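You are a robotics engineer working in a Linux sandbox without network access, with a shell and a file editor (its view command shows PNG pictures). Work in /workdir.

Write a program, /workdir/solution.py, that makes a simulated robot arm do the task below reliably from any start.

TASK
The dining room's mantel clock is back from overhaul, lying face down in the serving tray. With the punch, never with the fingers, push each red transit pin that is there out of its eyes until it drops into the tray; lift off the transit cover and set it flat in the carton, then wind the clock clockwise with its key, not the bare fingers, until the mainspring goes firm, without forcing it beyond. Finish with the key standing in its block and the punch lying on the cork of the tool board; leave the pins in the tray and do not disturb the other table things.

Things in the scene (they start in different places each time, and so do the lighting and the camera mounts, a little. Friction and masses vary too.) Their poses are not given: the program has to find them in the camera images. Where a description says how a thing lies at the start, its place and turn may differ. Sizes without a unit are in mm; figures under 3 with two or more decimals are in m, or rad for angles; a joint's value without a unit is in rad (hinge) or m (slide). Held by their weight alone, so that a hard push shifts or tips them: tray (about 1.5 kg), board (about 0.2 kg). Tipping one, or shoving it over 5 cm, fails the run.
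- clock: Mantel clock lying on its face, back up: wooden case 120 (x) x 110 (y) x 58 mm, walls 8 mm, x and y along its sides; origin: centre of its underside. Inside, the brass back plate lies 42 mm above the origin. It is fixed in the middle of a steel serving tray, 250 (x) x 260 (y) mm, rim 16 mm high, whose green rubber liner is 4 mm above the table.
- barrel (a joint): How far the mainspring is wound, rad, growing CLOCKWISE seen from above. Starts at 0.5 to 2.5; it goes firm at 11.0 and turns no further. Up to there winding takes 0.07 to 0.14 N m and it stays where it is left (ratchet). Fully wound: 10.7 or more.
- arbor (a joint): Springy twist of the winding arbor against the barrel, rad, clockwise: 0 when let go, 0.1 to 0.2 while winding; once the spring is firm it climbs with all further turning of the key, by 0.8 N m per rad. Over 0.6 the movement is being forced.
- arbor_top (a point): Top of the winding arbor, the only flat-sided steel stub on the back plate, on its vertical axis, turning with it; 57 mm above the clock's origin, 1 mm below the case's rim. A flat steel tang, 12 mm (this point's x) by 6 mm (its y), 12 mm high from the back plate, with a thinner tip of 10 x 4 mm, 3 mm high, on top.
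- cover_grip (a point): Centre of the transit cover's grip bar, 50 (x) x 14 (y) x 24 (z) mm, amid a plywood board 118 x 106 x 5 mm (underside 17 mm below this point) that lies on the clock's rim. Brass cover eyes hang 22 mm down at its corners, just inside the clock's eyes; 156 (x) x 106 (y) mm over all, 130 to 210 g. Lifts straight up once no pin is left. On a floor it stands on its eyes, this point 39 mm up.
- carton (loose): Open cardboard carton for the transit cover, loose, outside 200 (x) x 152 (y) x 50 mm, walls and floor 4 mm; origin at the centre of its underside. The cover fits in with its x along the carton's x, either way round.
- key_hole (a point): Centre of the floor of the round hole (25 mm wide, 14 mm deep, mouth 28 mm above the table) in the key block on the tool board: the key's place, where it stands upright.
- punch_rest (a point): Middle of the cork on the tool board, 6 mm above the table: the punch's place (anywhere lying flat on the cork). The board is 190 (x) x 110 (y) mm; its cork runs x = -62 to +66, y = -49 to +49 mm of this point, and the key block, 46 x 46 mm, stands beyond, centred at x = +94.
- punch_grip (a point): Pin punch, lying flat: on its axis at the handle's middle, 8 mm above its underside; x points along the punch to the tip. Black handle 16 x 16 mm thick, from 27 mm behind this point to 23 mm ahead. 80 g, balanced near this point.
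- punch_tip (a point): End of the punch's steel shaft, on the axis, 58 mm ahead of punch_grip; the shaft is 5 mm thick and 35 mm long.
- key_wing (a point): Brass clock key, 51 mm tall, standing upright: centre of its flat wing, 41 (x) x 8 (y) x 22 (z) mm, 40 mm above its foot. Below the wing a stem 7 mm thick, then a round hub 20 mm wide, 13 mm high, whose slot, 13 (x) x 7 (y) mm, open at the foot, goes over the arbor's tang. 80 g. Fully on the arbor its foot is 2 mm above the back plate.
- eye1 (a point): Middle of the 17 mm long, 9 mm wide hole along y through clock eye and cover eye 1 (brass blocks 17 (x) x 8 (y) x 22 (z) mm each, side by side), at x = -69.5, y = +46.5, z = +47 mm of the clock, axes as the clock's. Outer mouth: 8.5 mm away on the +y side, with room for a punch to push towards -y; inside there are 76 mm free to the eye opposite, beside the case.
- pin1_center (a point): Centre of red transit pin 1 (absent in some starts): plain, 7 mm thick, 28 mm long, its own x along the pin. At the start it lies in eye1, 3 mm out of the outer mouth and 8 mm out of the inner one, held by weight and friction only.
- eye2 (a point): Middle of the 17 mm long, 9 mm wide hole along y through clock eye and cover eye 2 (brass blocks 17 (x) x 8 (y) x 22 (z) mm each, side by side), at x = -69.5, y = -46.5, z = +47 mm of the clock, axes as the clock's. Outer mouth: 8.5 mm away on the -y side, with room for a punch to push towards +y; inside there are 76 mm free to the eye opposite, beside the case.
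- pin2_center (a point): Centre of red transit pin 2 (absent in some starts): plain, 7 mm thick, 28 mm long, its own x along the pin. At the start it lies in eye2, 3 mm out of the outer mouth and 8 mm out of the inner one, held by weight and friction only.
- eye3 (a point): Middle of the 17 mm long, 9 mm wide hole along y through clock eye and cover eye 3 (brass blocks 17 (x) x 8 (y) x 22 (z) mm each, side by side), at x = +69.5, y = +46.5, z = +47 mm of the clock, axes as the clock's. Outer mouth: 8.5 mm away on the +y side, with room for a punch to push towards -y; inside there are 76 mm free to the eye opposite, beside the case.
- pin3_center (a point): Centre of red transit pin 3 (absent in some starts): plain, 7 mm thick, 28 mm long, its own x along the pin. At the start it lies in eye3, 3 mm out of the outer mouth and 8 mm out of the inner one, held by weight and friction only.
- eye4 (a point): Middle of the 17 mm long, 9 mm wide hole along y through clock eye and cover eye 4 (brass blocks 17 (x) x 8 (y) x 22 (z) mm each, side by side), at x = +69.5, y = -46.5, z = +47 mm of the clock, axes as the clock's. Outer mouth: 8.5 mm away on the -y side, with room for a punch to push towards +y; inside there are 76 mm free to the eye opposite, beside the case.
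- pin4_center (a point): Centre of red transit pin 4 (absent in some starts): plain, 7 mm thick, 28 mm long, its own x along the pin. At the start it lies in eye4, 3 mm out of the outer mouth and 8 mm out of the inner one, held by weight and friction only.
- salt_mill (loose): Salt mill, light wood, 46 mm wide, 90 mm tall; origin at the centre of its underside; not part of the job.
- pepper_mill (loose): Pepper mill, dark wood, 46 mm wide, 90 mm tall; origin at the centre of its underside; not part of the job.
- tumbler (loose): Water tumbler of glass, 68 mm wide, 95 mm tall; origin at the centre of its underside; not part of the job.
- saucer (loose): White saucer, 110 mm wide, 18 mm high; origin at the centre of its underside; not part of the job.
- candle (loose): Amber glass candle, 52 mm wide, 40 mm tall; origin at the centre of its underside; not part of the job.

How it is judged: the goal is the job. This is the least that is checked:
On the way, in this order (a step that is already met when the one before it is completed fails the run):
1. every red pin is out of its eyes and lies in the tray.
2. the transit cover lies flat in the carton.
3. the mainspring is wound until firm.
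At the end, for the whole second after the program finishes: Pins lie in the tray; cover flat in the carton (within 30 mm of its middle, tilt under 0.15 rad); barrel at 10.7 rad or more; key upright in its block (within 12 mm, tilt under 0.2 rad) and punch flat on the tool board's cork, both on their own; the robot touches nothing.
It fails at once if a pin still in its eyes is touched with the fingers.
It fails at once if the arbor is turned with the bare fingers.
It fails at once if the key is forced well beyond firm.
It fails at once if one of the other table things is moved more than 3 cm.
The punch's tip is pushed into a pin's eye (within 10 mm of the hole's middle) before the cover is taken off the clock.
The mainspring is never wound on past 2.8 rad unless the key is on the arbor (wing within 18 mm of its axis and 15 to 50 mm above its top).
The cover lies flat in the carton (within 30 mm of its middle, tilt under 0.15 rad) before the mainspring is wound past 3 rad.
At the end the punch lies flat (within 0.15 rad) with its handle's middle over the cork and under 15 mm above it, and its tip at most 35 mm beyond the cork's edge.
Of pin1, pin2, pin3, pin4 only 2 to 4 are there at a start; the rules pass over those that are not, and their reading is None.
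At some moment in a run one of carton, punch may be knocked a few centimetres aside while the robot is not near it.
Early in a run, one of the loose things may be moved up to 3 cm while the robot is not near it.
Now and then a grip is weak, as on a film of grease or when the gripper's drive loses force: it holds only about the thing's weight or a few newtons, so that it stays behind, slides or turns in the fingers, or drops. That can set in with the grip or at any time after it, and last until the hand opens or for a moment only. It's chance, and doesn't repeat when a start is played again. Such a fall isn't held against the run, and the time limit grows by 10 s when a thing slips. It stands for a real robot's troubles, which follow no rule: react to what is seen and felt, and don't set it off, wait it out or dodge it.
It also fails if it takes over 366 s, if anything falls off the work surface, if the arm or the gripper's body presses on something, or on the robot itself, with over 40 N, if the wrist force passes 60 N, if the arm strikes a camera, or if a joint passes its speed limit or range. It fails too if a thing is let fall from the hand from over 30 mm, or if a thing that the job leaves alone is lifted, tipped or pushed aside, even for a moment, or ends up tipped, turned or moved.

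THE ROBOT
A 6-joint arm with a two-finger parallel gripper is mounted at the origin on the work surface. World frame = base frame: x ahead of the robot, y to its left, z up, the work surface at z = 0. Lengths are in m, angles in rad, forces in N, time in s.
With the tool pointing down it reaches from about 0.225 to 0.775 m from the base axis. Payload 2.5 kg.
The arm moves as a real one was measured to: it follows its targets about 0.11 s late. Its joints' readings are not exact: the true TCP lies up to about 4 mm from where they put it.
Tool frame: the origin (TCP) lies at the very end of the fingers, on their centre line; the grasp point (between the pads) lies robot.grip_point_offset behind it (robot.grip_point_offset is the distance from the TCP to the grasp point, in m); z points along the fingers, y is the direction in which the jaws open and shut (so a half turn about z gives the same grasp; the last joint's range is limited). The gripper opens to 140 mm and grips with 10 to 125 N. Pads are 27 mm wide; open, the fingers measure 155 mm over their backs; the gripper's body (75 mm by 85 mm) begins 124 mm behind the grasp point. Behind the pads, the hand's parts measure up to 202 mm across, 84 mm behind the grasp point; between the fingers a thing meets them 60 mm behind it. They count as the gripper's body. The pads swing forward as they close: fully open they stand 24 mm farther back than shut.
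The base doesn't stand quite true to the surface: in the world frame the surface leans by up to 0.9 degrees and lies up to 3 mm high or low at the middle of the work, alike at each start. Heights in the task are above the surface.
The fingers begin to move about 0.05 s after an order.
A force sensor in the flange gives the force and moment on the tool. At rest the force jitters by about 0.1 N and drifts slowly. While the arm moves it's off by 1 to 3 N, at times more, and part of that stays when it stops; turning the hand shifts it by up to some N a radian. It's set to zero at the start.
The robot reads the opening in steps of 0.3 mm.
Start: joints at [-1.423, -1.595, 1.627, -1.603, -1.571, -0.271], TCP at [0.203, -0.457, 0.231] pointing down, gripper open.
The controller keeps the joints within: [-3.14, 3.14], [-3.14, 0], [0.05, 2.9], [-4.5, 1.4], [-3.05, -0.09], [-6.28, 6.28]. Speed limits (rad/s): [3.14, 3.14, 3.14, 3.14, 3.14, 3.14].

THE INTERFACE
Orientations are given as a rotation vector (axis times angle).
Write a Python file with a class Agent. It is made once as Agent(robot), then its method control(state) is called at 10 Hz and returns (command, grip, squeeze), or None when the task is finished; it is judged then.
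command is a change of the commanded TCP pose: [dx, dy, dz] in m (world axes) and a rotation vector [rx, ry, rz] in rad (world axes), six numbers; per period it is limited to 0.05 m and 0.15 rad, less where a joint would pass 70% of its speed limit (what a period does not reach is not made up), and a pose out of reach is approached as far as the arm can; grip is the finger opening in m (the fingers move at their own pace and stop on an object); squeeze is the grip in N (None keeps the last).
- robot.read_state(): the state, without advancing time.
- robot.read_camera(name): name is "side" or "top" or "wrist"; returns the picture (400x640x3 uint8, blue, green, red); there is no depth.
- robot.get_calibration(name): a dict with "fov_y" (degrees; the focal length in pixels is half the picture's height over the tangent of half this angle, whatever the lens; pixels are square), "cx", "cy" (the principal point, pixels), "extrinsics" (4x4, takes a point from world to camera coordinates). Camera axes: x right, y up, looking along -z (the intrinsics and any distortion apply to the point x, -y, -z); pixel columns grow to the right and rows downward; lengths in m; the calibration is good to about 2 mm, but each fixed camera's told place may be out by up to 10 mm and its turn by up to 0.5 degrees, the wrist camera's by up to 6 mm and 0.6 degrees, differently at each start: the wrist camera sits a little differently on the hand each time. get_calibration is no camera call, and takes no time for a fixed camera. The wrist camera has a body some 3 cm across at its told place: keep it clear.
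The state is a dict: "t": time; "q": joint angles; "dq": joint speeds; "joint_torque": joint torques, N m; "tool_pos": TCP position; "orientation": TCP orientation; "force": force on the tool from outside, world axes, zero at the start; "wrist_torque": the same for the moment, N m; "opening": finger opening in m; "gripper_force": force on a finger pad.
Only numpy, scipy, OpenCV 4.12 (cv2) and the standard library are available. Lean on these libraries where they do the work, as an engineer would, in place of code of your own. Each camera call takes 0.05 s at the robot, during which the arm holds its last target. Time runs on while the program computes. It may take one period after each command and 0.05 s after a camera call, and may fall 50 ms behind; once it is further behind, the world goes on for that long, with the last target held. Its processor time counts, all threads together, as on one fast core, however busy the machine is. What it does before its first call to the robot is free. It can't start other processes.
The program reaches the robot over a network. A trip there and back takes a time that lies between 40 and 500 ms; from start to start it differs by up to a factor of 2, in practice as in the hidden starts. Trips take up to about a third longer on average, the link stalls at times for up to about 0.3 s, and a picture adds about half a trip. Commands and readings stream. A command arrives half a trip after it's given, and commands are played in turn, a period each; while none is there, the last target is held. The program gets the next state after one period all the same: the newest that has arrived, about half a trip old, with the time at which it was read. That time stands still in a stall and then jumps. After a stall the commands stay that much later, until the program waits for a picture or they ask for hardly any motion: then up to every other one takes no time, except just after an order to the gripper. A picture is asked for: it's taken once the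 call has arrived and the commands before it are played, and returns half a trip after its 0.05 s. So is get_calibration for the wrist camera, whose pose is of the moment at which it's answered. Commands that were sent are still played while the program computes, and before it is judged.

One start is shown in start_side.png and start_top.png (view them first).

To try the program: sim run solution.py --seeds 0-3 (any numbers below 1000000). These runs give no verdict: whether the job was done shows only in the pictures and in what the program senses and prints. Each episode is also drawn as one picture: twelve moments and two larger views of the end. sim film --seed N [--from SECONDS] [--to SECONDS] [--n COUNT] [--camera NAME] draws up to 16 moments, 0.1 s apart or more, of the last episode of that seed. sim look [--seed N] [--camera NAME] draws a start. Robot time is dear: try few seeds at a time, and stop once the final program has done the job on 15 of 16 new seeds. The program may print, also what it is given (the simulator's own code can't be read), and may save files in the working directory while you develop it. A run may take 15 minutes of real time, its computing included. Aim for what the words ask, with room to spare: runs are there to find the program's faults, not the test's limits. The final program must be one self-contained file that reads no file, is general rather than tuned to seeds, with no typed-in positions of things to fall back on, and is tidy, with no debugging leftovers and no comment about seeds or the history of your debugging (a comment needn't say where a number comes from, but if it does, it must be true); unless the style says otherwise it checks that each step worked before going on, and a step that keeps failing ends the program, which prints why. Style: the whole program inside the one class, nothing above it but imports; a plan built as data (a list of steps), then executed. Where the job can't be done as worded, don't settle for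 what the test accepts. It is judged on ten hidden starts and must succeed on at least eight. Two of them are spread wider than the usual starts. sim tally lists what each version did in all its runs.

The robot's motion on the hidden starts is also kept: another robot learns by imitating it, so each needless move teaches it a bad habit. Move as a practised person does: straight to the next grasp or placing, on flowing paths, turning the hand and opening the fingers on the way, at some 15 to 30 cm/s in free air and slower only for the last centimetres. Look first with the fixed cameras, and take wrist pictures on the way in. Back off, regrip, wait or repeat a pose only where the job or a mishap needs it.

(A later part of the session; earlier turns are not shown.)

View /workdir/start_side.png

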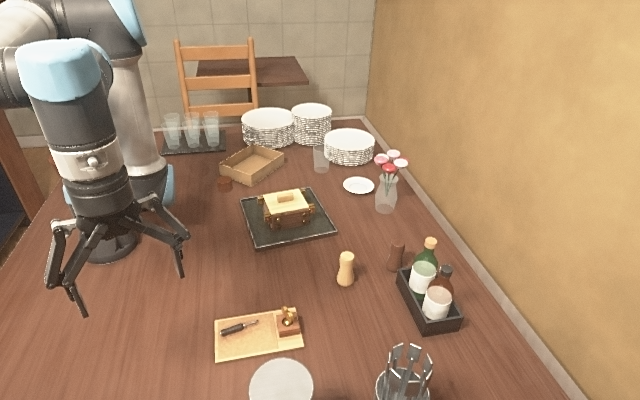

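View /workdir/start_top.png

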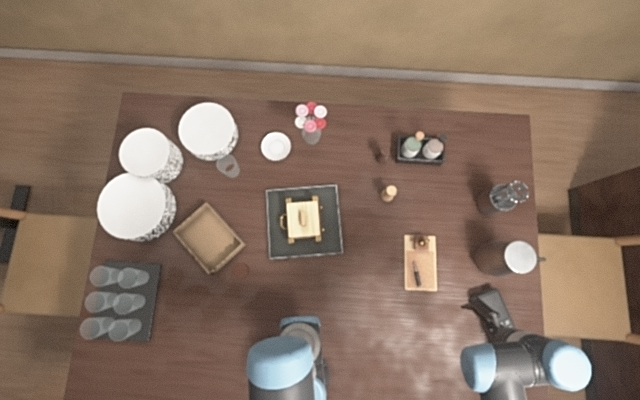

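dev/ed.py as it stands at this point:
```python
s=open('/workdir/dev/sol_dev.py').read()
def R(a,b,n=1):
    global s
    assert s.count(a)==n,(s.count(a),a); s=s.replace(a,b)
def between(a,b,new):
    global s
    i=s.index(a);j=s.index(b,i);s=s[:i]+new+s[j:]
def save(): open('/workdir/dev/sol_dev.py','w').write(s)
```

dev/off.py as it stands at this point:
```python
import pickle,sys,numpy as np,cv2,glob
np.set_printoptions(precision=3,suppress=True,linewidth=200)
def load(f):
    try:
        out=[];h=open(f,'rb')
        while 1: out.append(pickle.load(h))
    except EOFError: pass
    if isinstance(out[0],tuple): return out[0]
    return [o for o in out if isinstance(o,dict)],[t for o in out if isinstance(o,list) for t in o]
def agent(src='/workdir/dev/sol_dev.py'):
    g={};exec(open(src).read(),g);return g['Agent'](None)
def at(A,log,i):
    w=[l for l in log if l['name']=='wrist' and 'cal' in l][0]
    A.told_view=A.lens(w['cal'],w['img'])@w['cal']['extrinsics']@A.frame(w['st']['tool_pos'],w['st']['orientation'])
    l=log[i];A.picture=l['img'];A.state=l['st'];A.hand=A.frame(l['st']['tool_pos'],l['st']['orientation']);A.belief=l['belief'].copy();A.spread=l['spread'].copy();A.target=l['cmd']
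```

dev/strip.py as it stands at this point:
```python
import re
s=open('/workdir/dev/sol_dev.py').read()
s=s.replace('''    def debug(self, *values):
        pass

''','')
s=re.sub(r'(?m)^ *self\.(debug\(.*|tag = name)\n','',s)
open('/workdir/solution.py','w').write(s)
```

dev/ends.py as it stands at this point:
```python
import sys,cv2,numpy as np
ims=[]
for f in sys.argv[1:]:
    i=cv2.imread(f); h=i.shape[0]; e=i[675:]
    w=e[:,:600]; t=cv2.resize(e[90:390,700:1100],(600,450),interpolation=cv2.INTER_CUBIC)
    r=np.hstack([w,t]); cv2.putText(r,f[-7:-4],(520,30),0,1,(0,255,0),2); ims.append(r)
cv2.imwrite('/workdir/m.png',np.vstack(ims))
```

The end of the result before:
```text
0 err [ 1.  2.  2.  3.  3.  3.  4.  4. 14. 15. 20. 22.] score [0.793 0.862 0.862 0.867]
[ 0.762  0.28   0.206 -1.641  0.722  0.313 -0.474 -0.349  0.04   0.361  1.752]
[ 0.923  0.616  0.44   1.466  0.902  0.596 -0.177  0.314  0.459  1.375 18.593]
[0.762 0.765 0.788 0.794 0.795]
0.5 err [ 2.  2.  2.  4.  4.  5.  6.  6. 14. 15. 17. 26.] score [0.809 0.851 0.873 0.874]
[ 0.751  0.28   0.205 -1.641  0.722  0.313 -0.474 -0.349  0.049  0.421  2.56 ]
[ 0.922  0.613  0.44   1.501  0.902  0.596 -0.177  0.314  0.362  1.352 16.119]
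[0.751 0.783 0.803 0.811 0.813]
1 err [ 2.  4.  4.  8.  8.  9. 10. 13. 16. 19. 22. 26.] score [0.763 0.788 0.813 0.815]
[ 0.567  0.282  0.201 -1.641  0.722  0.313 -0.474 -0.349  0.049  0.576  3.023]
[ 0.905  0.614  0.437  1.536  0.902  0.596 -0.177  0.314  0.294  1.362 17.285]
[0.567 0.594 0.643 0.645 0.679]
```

```bash
cd /workdir/dev; python3 - <<'E'
from ed import *
R('((100 / (green + 20)) ** self.EXP if name == "carton" else 1)','(10 / np.sqrt(green + 20) if name == "carton" else 1)')
R("so its colour is taken relative to its brightness.","so its colour is partly evened out for brightness.")
save()
E
cat > t10.py <<'E'
from off import *
A=agent(); ends=[]
A.debug=lambda *v: ends.append(v[1:]) if v[0]=='ends' else None
log,_=load('../data/r_9143749821.pkl'); l=[l for l in log if l['name']=='top'][0]
view=A.lens(l['cal'],l['img'])@l['cal']['extrinsics']
ims=[];flip=[]
for f in sorted(glob.glob('../tops/*.png')):
    p=cv2.imread(f); A.overhead=lambda:(p,view); A.target=np.zeros(4); A.hold=lambda n:iter([0])
    next(A.survey()); flip.append(np.cos(A.yaw_of('board'))<0)
    im=np.uint8(A.flatten(p,view@A.frame(A.punch[:3],(0,0,A.punch[3])),0.008,(0.07,0.024),0.001)).copy()
    k=np.uint8(A.flatten(p,view@A.frame(A.at('board',A.BLOCK),(0,0,A.key_yaw)),0.057,(0.028,0.024),0.001))
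    ims.append(np.vstack([im,k]))
e=np.array(ends);print(sum(flip),np.sort(e[:,0]/e[:,1])[:5])
ims+=[0*ims[0]]*(-len(ims)%34)
cv2.imwrite('../m.png',np.vstack([np.hstack(ims[i:i+34]) for i in range(0,len(ims),34)]))
E
python3 t10.py
```

View /workdir/m.png

```text
0 [0.858 1.128 1.217 1.227 1.335]
```

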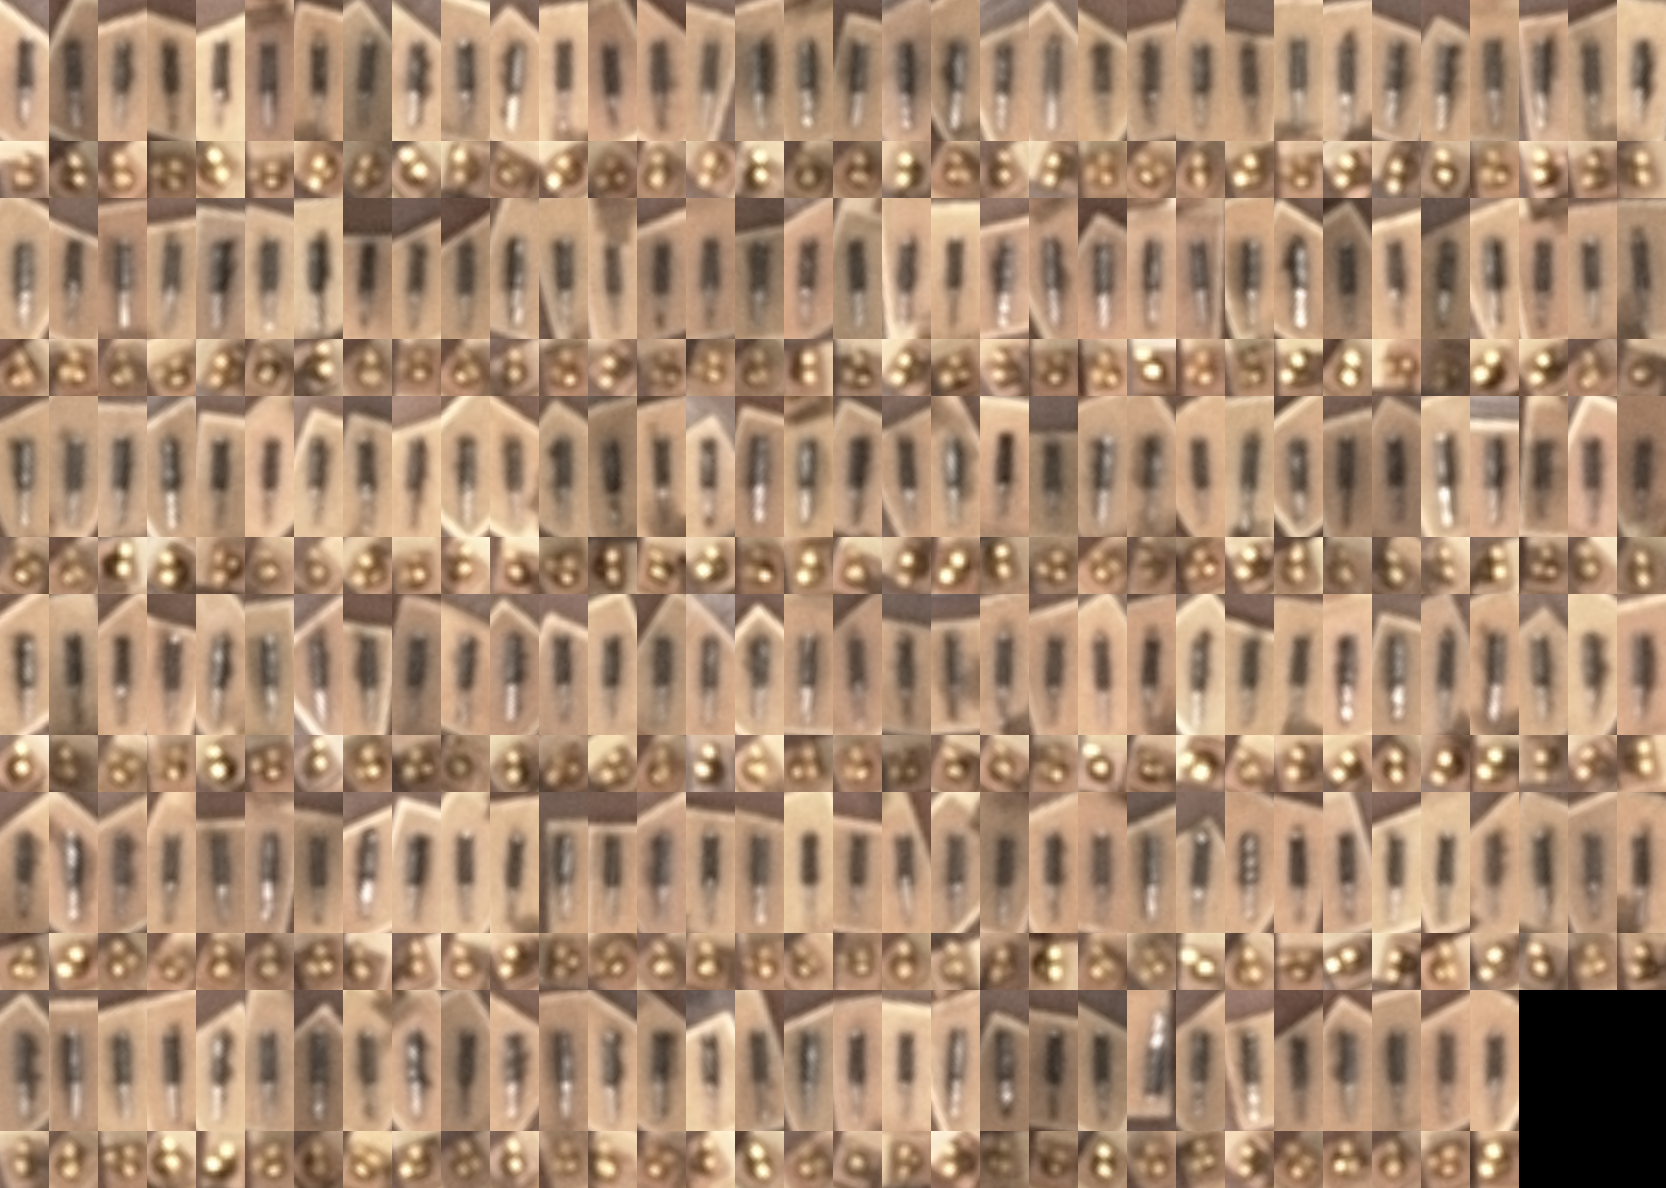

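```bash
cd /workdir && python3 dev/strip.py && python3 -m pyflakes solution.py; grep -n "debug\|EXP\|\.tag" solution.py; awk 'length>120' solution.py; md5sum solution.py; sim run solution.py --seeds 109,120-123 | tee -a dev/final.txt; python3 dev/ends.py $(ls -t pics/film_*_1??.png | head -5 | sort)
```

View /workdir/m.png

```text
f763618f574fa9cf7f08c797cb72c96a  solution.py
seed 109: ran (63.38 s, 0.42 s of it while the program computed)
  peaks (forces smoothed over 0.04 s; joint_speed as a share of its limit): {'wrist_N': 4.59, 'joint_speed': 0.52}
  printed:
    54.3 s: the mainspring went firm; the torque rose by 0.10 N m.
    The clock is wound and the tools are back in their places.
seed 120: ran (65.48 s, 0.37 s of it while the program computed)
  peaks (forces smoothed over 0.04 s; joint_speed as a share of its limit): {'wrist_N': 4.14, 'joint_speed': 0.55}
  printed:
    56.3 s: the mainspring went firm; the torque rose by 0.08 N m.
    The clock is wound and the tools are back in their places.
seed 121: ran (63.91 s, 0.3 s of it while the program computed)
  peaks (forces smoothed over 0.04 s; joint_speed as a share of its limit): {'wrist_N': 4.15, 'joint_speed': 0.44}
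  printed:
    55.3 s: the mainspring went firm; the torque rose by 0.09 N m.
    The clock is wound and the tools are back in their places.
seed 122: ran (81.91 s, 0.74 s of it while the program computed)
  peaks (forces smoothed over 0.04 s; joint_speed as a share of its limit): {'wrist_N': 31.18, 'joint_speed': 0.58}
  printed:
    57.1 s: the mainspring went firm; the torque rose by 0.08 N m.
    64.2 s, withdraw: the punch is off the cork
    The clock is wound and the tools are back in their places.
seed 123: ran (56.42 s, 0.35 s of it while the program computed)
  peaks (forces smoothed over 0.04 s; joint_speed as a share of its limit): {'wrist_N': 4.51, 'joint_speed': 0.44}
  printed:
    47.8 s: the mainspring went firm; the torque rose by 0.08 N m.
    The clock is wound and the tools are back in their places.
seed 109 drawn, picture: /workdir/pics/film_102_109.png
seed 120 drawn, picture: /workdir/pics/film_102_120.png
seed 121 drawn, picture: /workdir/pics/film_102_121.png
seed 122 drawn, picture: /workdir/pics/film_102_122.png
seed 123 drawn, picture: /workdir/pics/film_102_123.png
5 run
```

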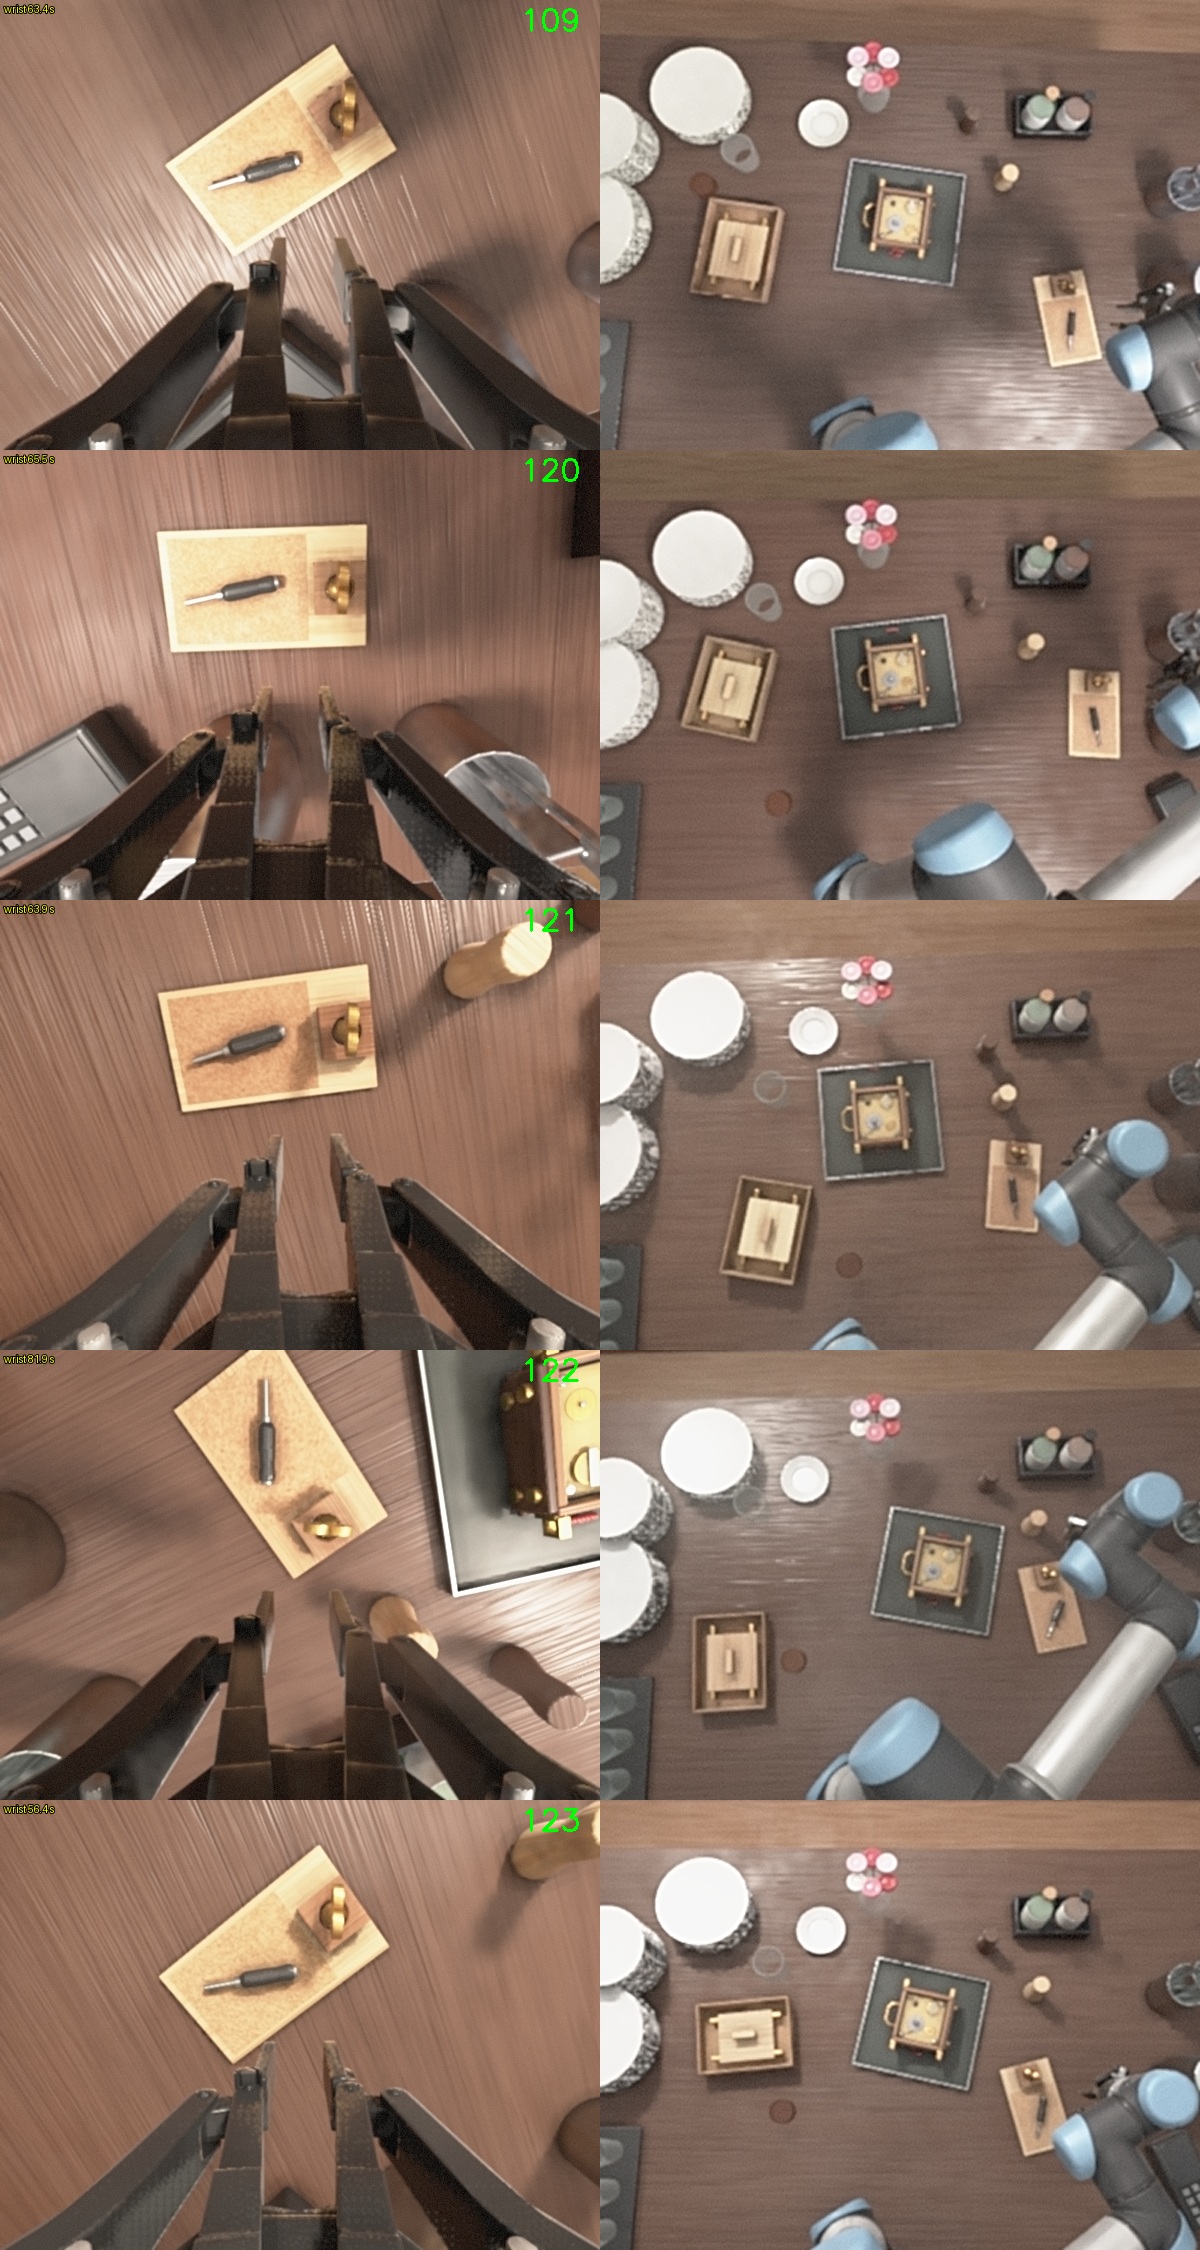

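```bash
cd /workdir && sim film --seed 122 --from 64 --to 81 --n 16 --camera wrist; sim tally | tail -3
```

```bash
cd /workdir && cp $(ls -t pics/part_*_122.png | head -1) m.png
```

View /workdir/m.png

```text
picture: /workdir/pics/part_6_122.png
version 16, dev/run.py: 2 runs, on seeds 34,36; peak wrist force 4 N, highest fall 17 mm, largest shift of a thing to be left alone 11 mm
version 17, solution.py: 12 runs, on seeds 100-111; peak wrist force 26 N, highest fall 16 mm, largest shift of a thing to be left alone 3 mm
version 18, solution.py as it stands: 5 runs, on seeds 109,120-123; peak wrist force 31 N, highest fall 16 mm, largest shift of a thing to be left alone 0 mm
```

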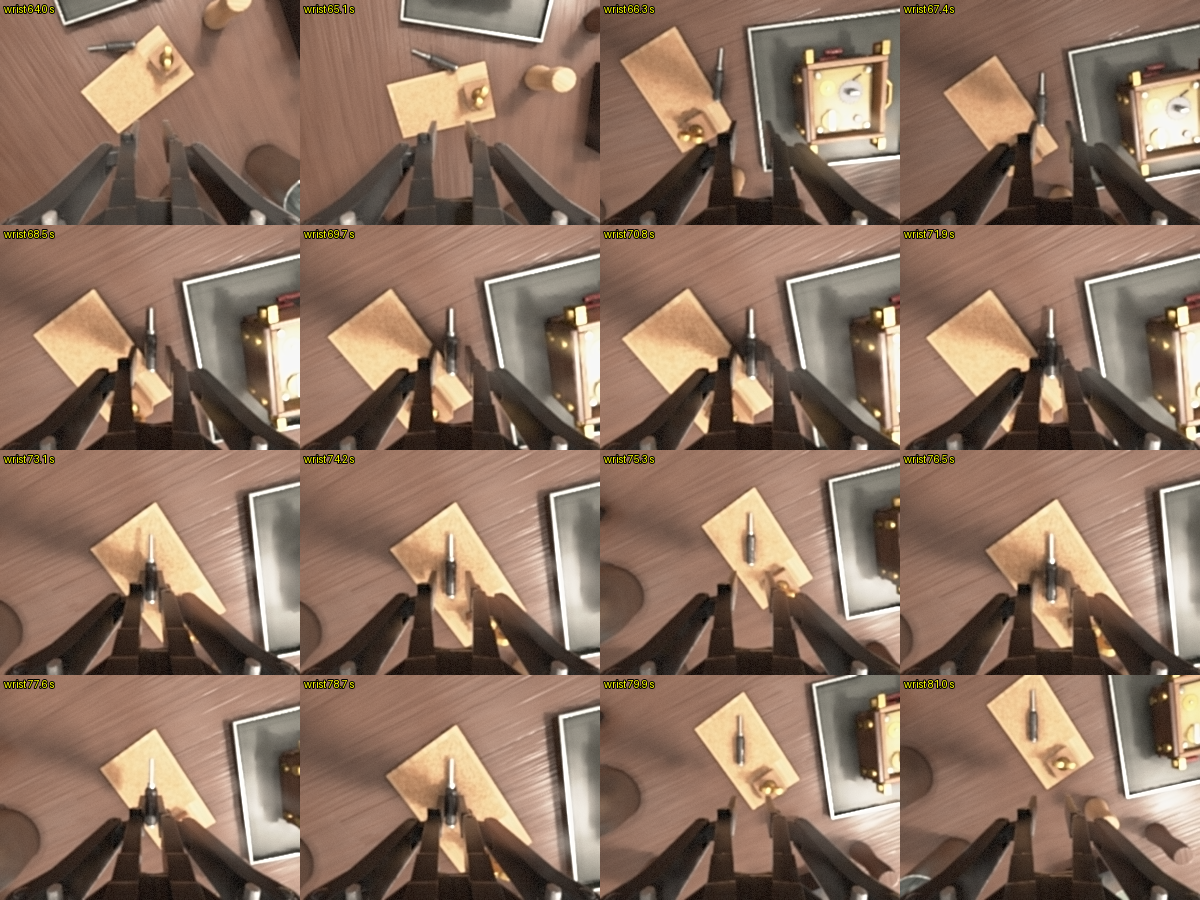

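```bash
cd /workdir/dev; python3 - <<'E'
from ed import *
R('''            # Only flat on the board does it come to lie at a known height in the fingers.
            yield from self.lay_punch()
''','''            # Only flat on the board does it come to lie at the known height in the fingers that the pins need.
            self.doubtful = True
            if "push pins" in self.done:
                return
            yield from self.lay_punch()
''')
R('''            yield from self.grope(place[2] + 0.002)
''','''            pads = self.apply(self.frame(place, (0, 0, yaw)), [(x, y, 0) for x in (-0.014, 0.014) for y in (-0.025, 0.025)])
            yield from self.grope(max(map(self.floor_at, [place, *pads])) + 0.002)
''')
R('''            pads = self.apply(self.frame(place, (0, 0, yaw)), [(x, y, 0) for x in (-0.014, 0.014) for y in (-0.025, 0.025)])
''','''            corners = [(x, y, 0) for x in (-0.014, 0.014) for y in (-0.025, 0.025)]
            pads = self.apply(self.frame(place, (0, 0, yaw)), corners)
''')
save()
E
cd ..; python3 dev/strip.py && python3 -m pyflakes solution.py; awk 'length>120' solution.py; md5sum solution.py; sim run solution.py --seeds 122,124-127 | tee -a dev/final.txt; python3 dev/ends.py $(ls -t pics/film_*_1??.png | head -5 | sort)
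```

View /workdir/m.png

```text
45221ec3508fa250fe207f291293c26e  solution.py
seed 122: ran (78.49 s, 0.56 s of it while the program computed)
  peaks (forces smoothed over 0.04 s; joint_speed as a share of its limit): {'wrist_N': 11.72, 'joint_speed': 0.58}
  printed:
    57.2 s: the mainspring went firm; the torque rose by 0.08 N m.
    64.2 s, withdraw: the punch is off the cork
    The clock is wound and the tools are back in their places.
seed 124: ran (74.51 s, 0.52 s of it while the program computed)
  peaks (forces smoothed over 0.04 s; joint_speed as a share of its limit): {'wrist_N': 4.07, 'joint_speed': 0.44}
  printed:
    57.6 s: the mainspring went firm; the torque rose by 0.08 N m.
    65.3 s, withdraw: the punch is off the cork
    The clock is wound and the tools are back in their places.
seed 125: ran (61.23 s, 0.38 s of it while the program computed)
  peaks (forces smoothed over 0.04 s; joint_speed as a share of its limit): {'wrist_N': 4.21, 'joint_speed': 0.56}
  printed:
    52.2 s: the mainspring went firm; the torque rose by 0.07 N m.
    The clock is wound and the tools are back in their places.
seed 126: ran (71.03 s, 0.38 s of it while the program computed)
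  peaks (forces smoothed over 0.04 s; joint_speed as a share of its limit): {'wrist_N': 4.16, 'joint_speed': 0.53}
  printed:
    33.7 s, stow cover: the grip on the cover is weak
    61.9 s: the mainspring went firm; the torque rose by 0.07 N m.
    The clock is wound and the tools are back in their places.
seed 127: ran (78.33 s, 0.68 s of it while the program computed)
  peaks (forces smoothed over 0.04 s; joint_speed as a share of its limit): {'wrist_N': 51.24, 'joint_speed': 0.44}
  printed:
    57.2 s: the mainspring went firm; the torque rose by 0.09 N m.
    64.3 s, withdraw: the punch is off the cork
    The clock is wound and the tools are back in their places.
seed 122 drawn, picture: /workdir/pics/film_107_122.png
seed 124 drawn, picture: /workdir/pics/film_107_124.png
seed 125 drawn, picture: /workdir/pics/film_107_125.png
seed 126 drawn, picture: /workdir/pics/film_107_126.png
seed 127 drawn, picture: /workdir/pics/film_107_127.png
5 run
```

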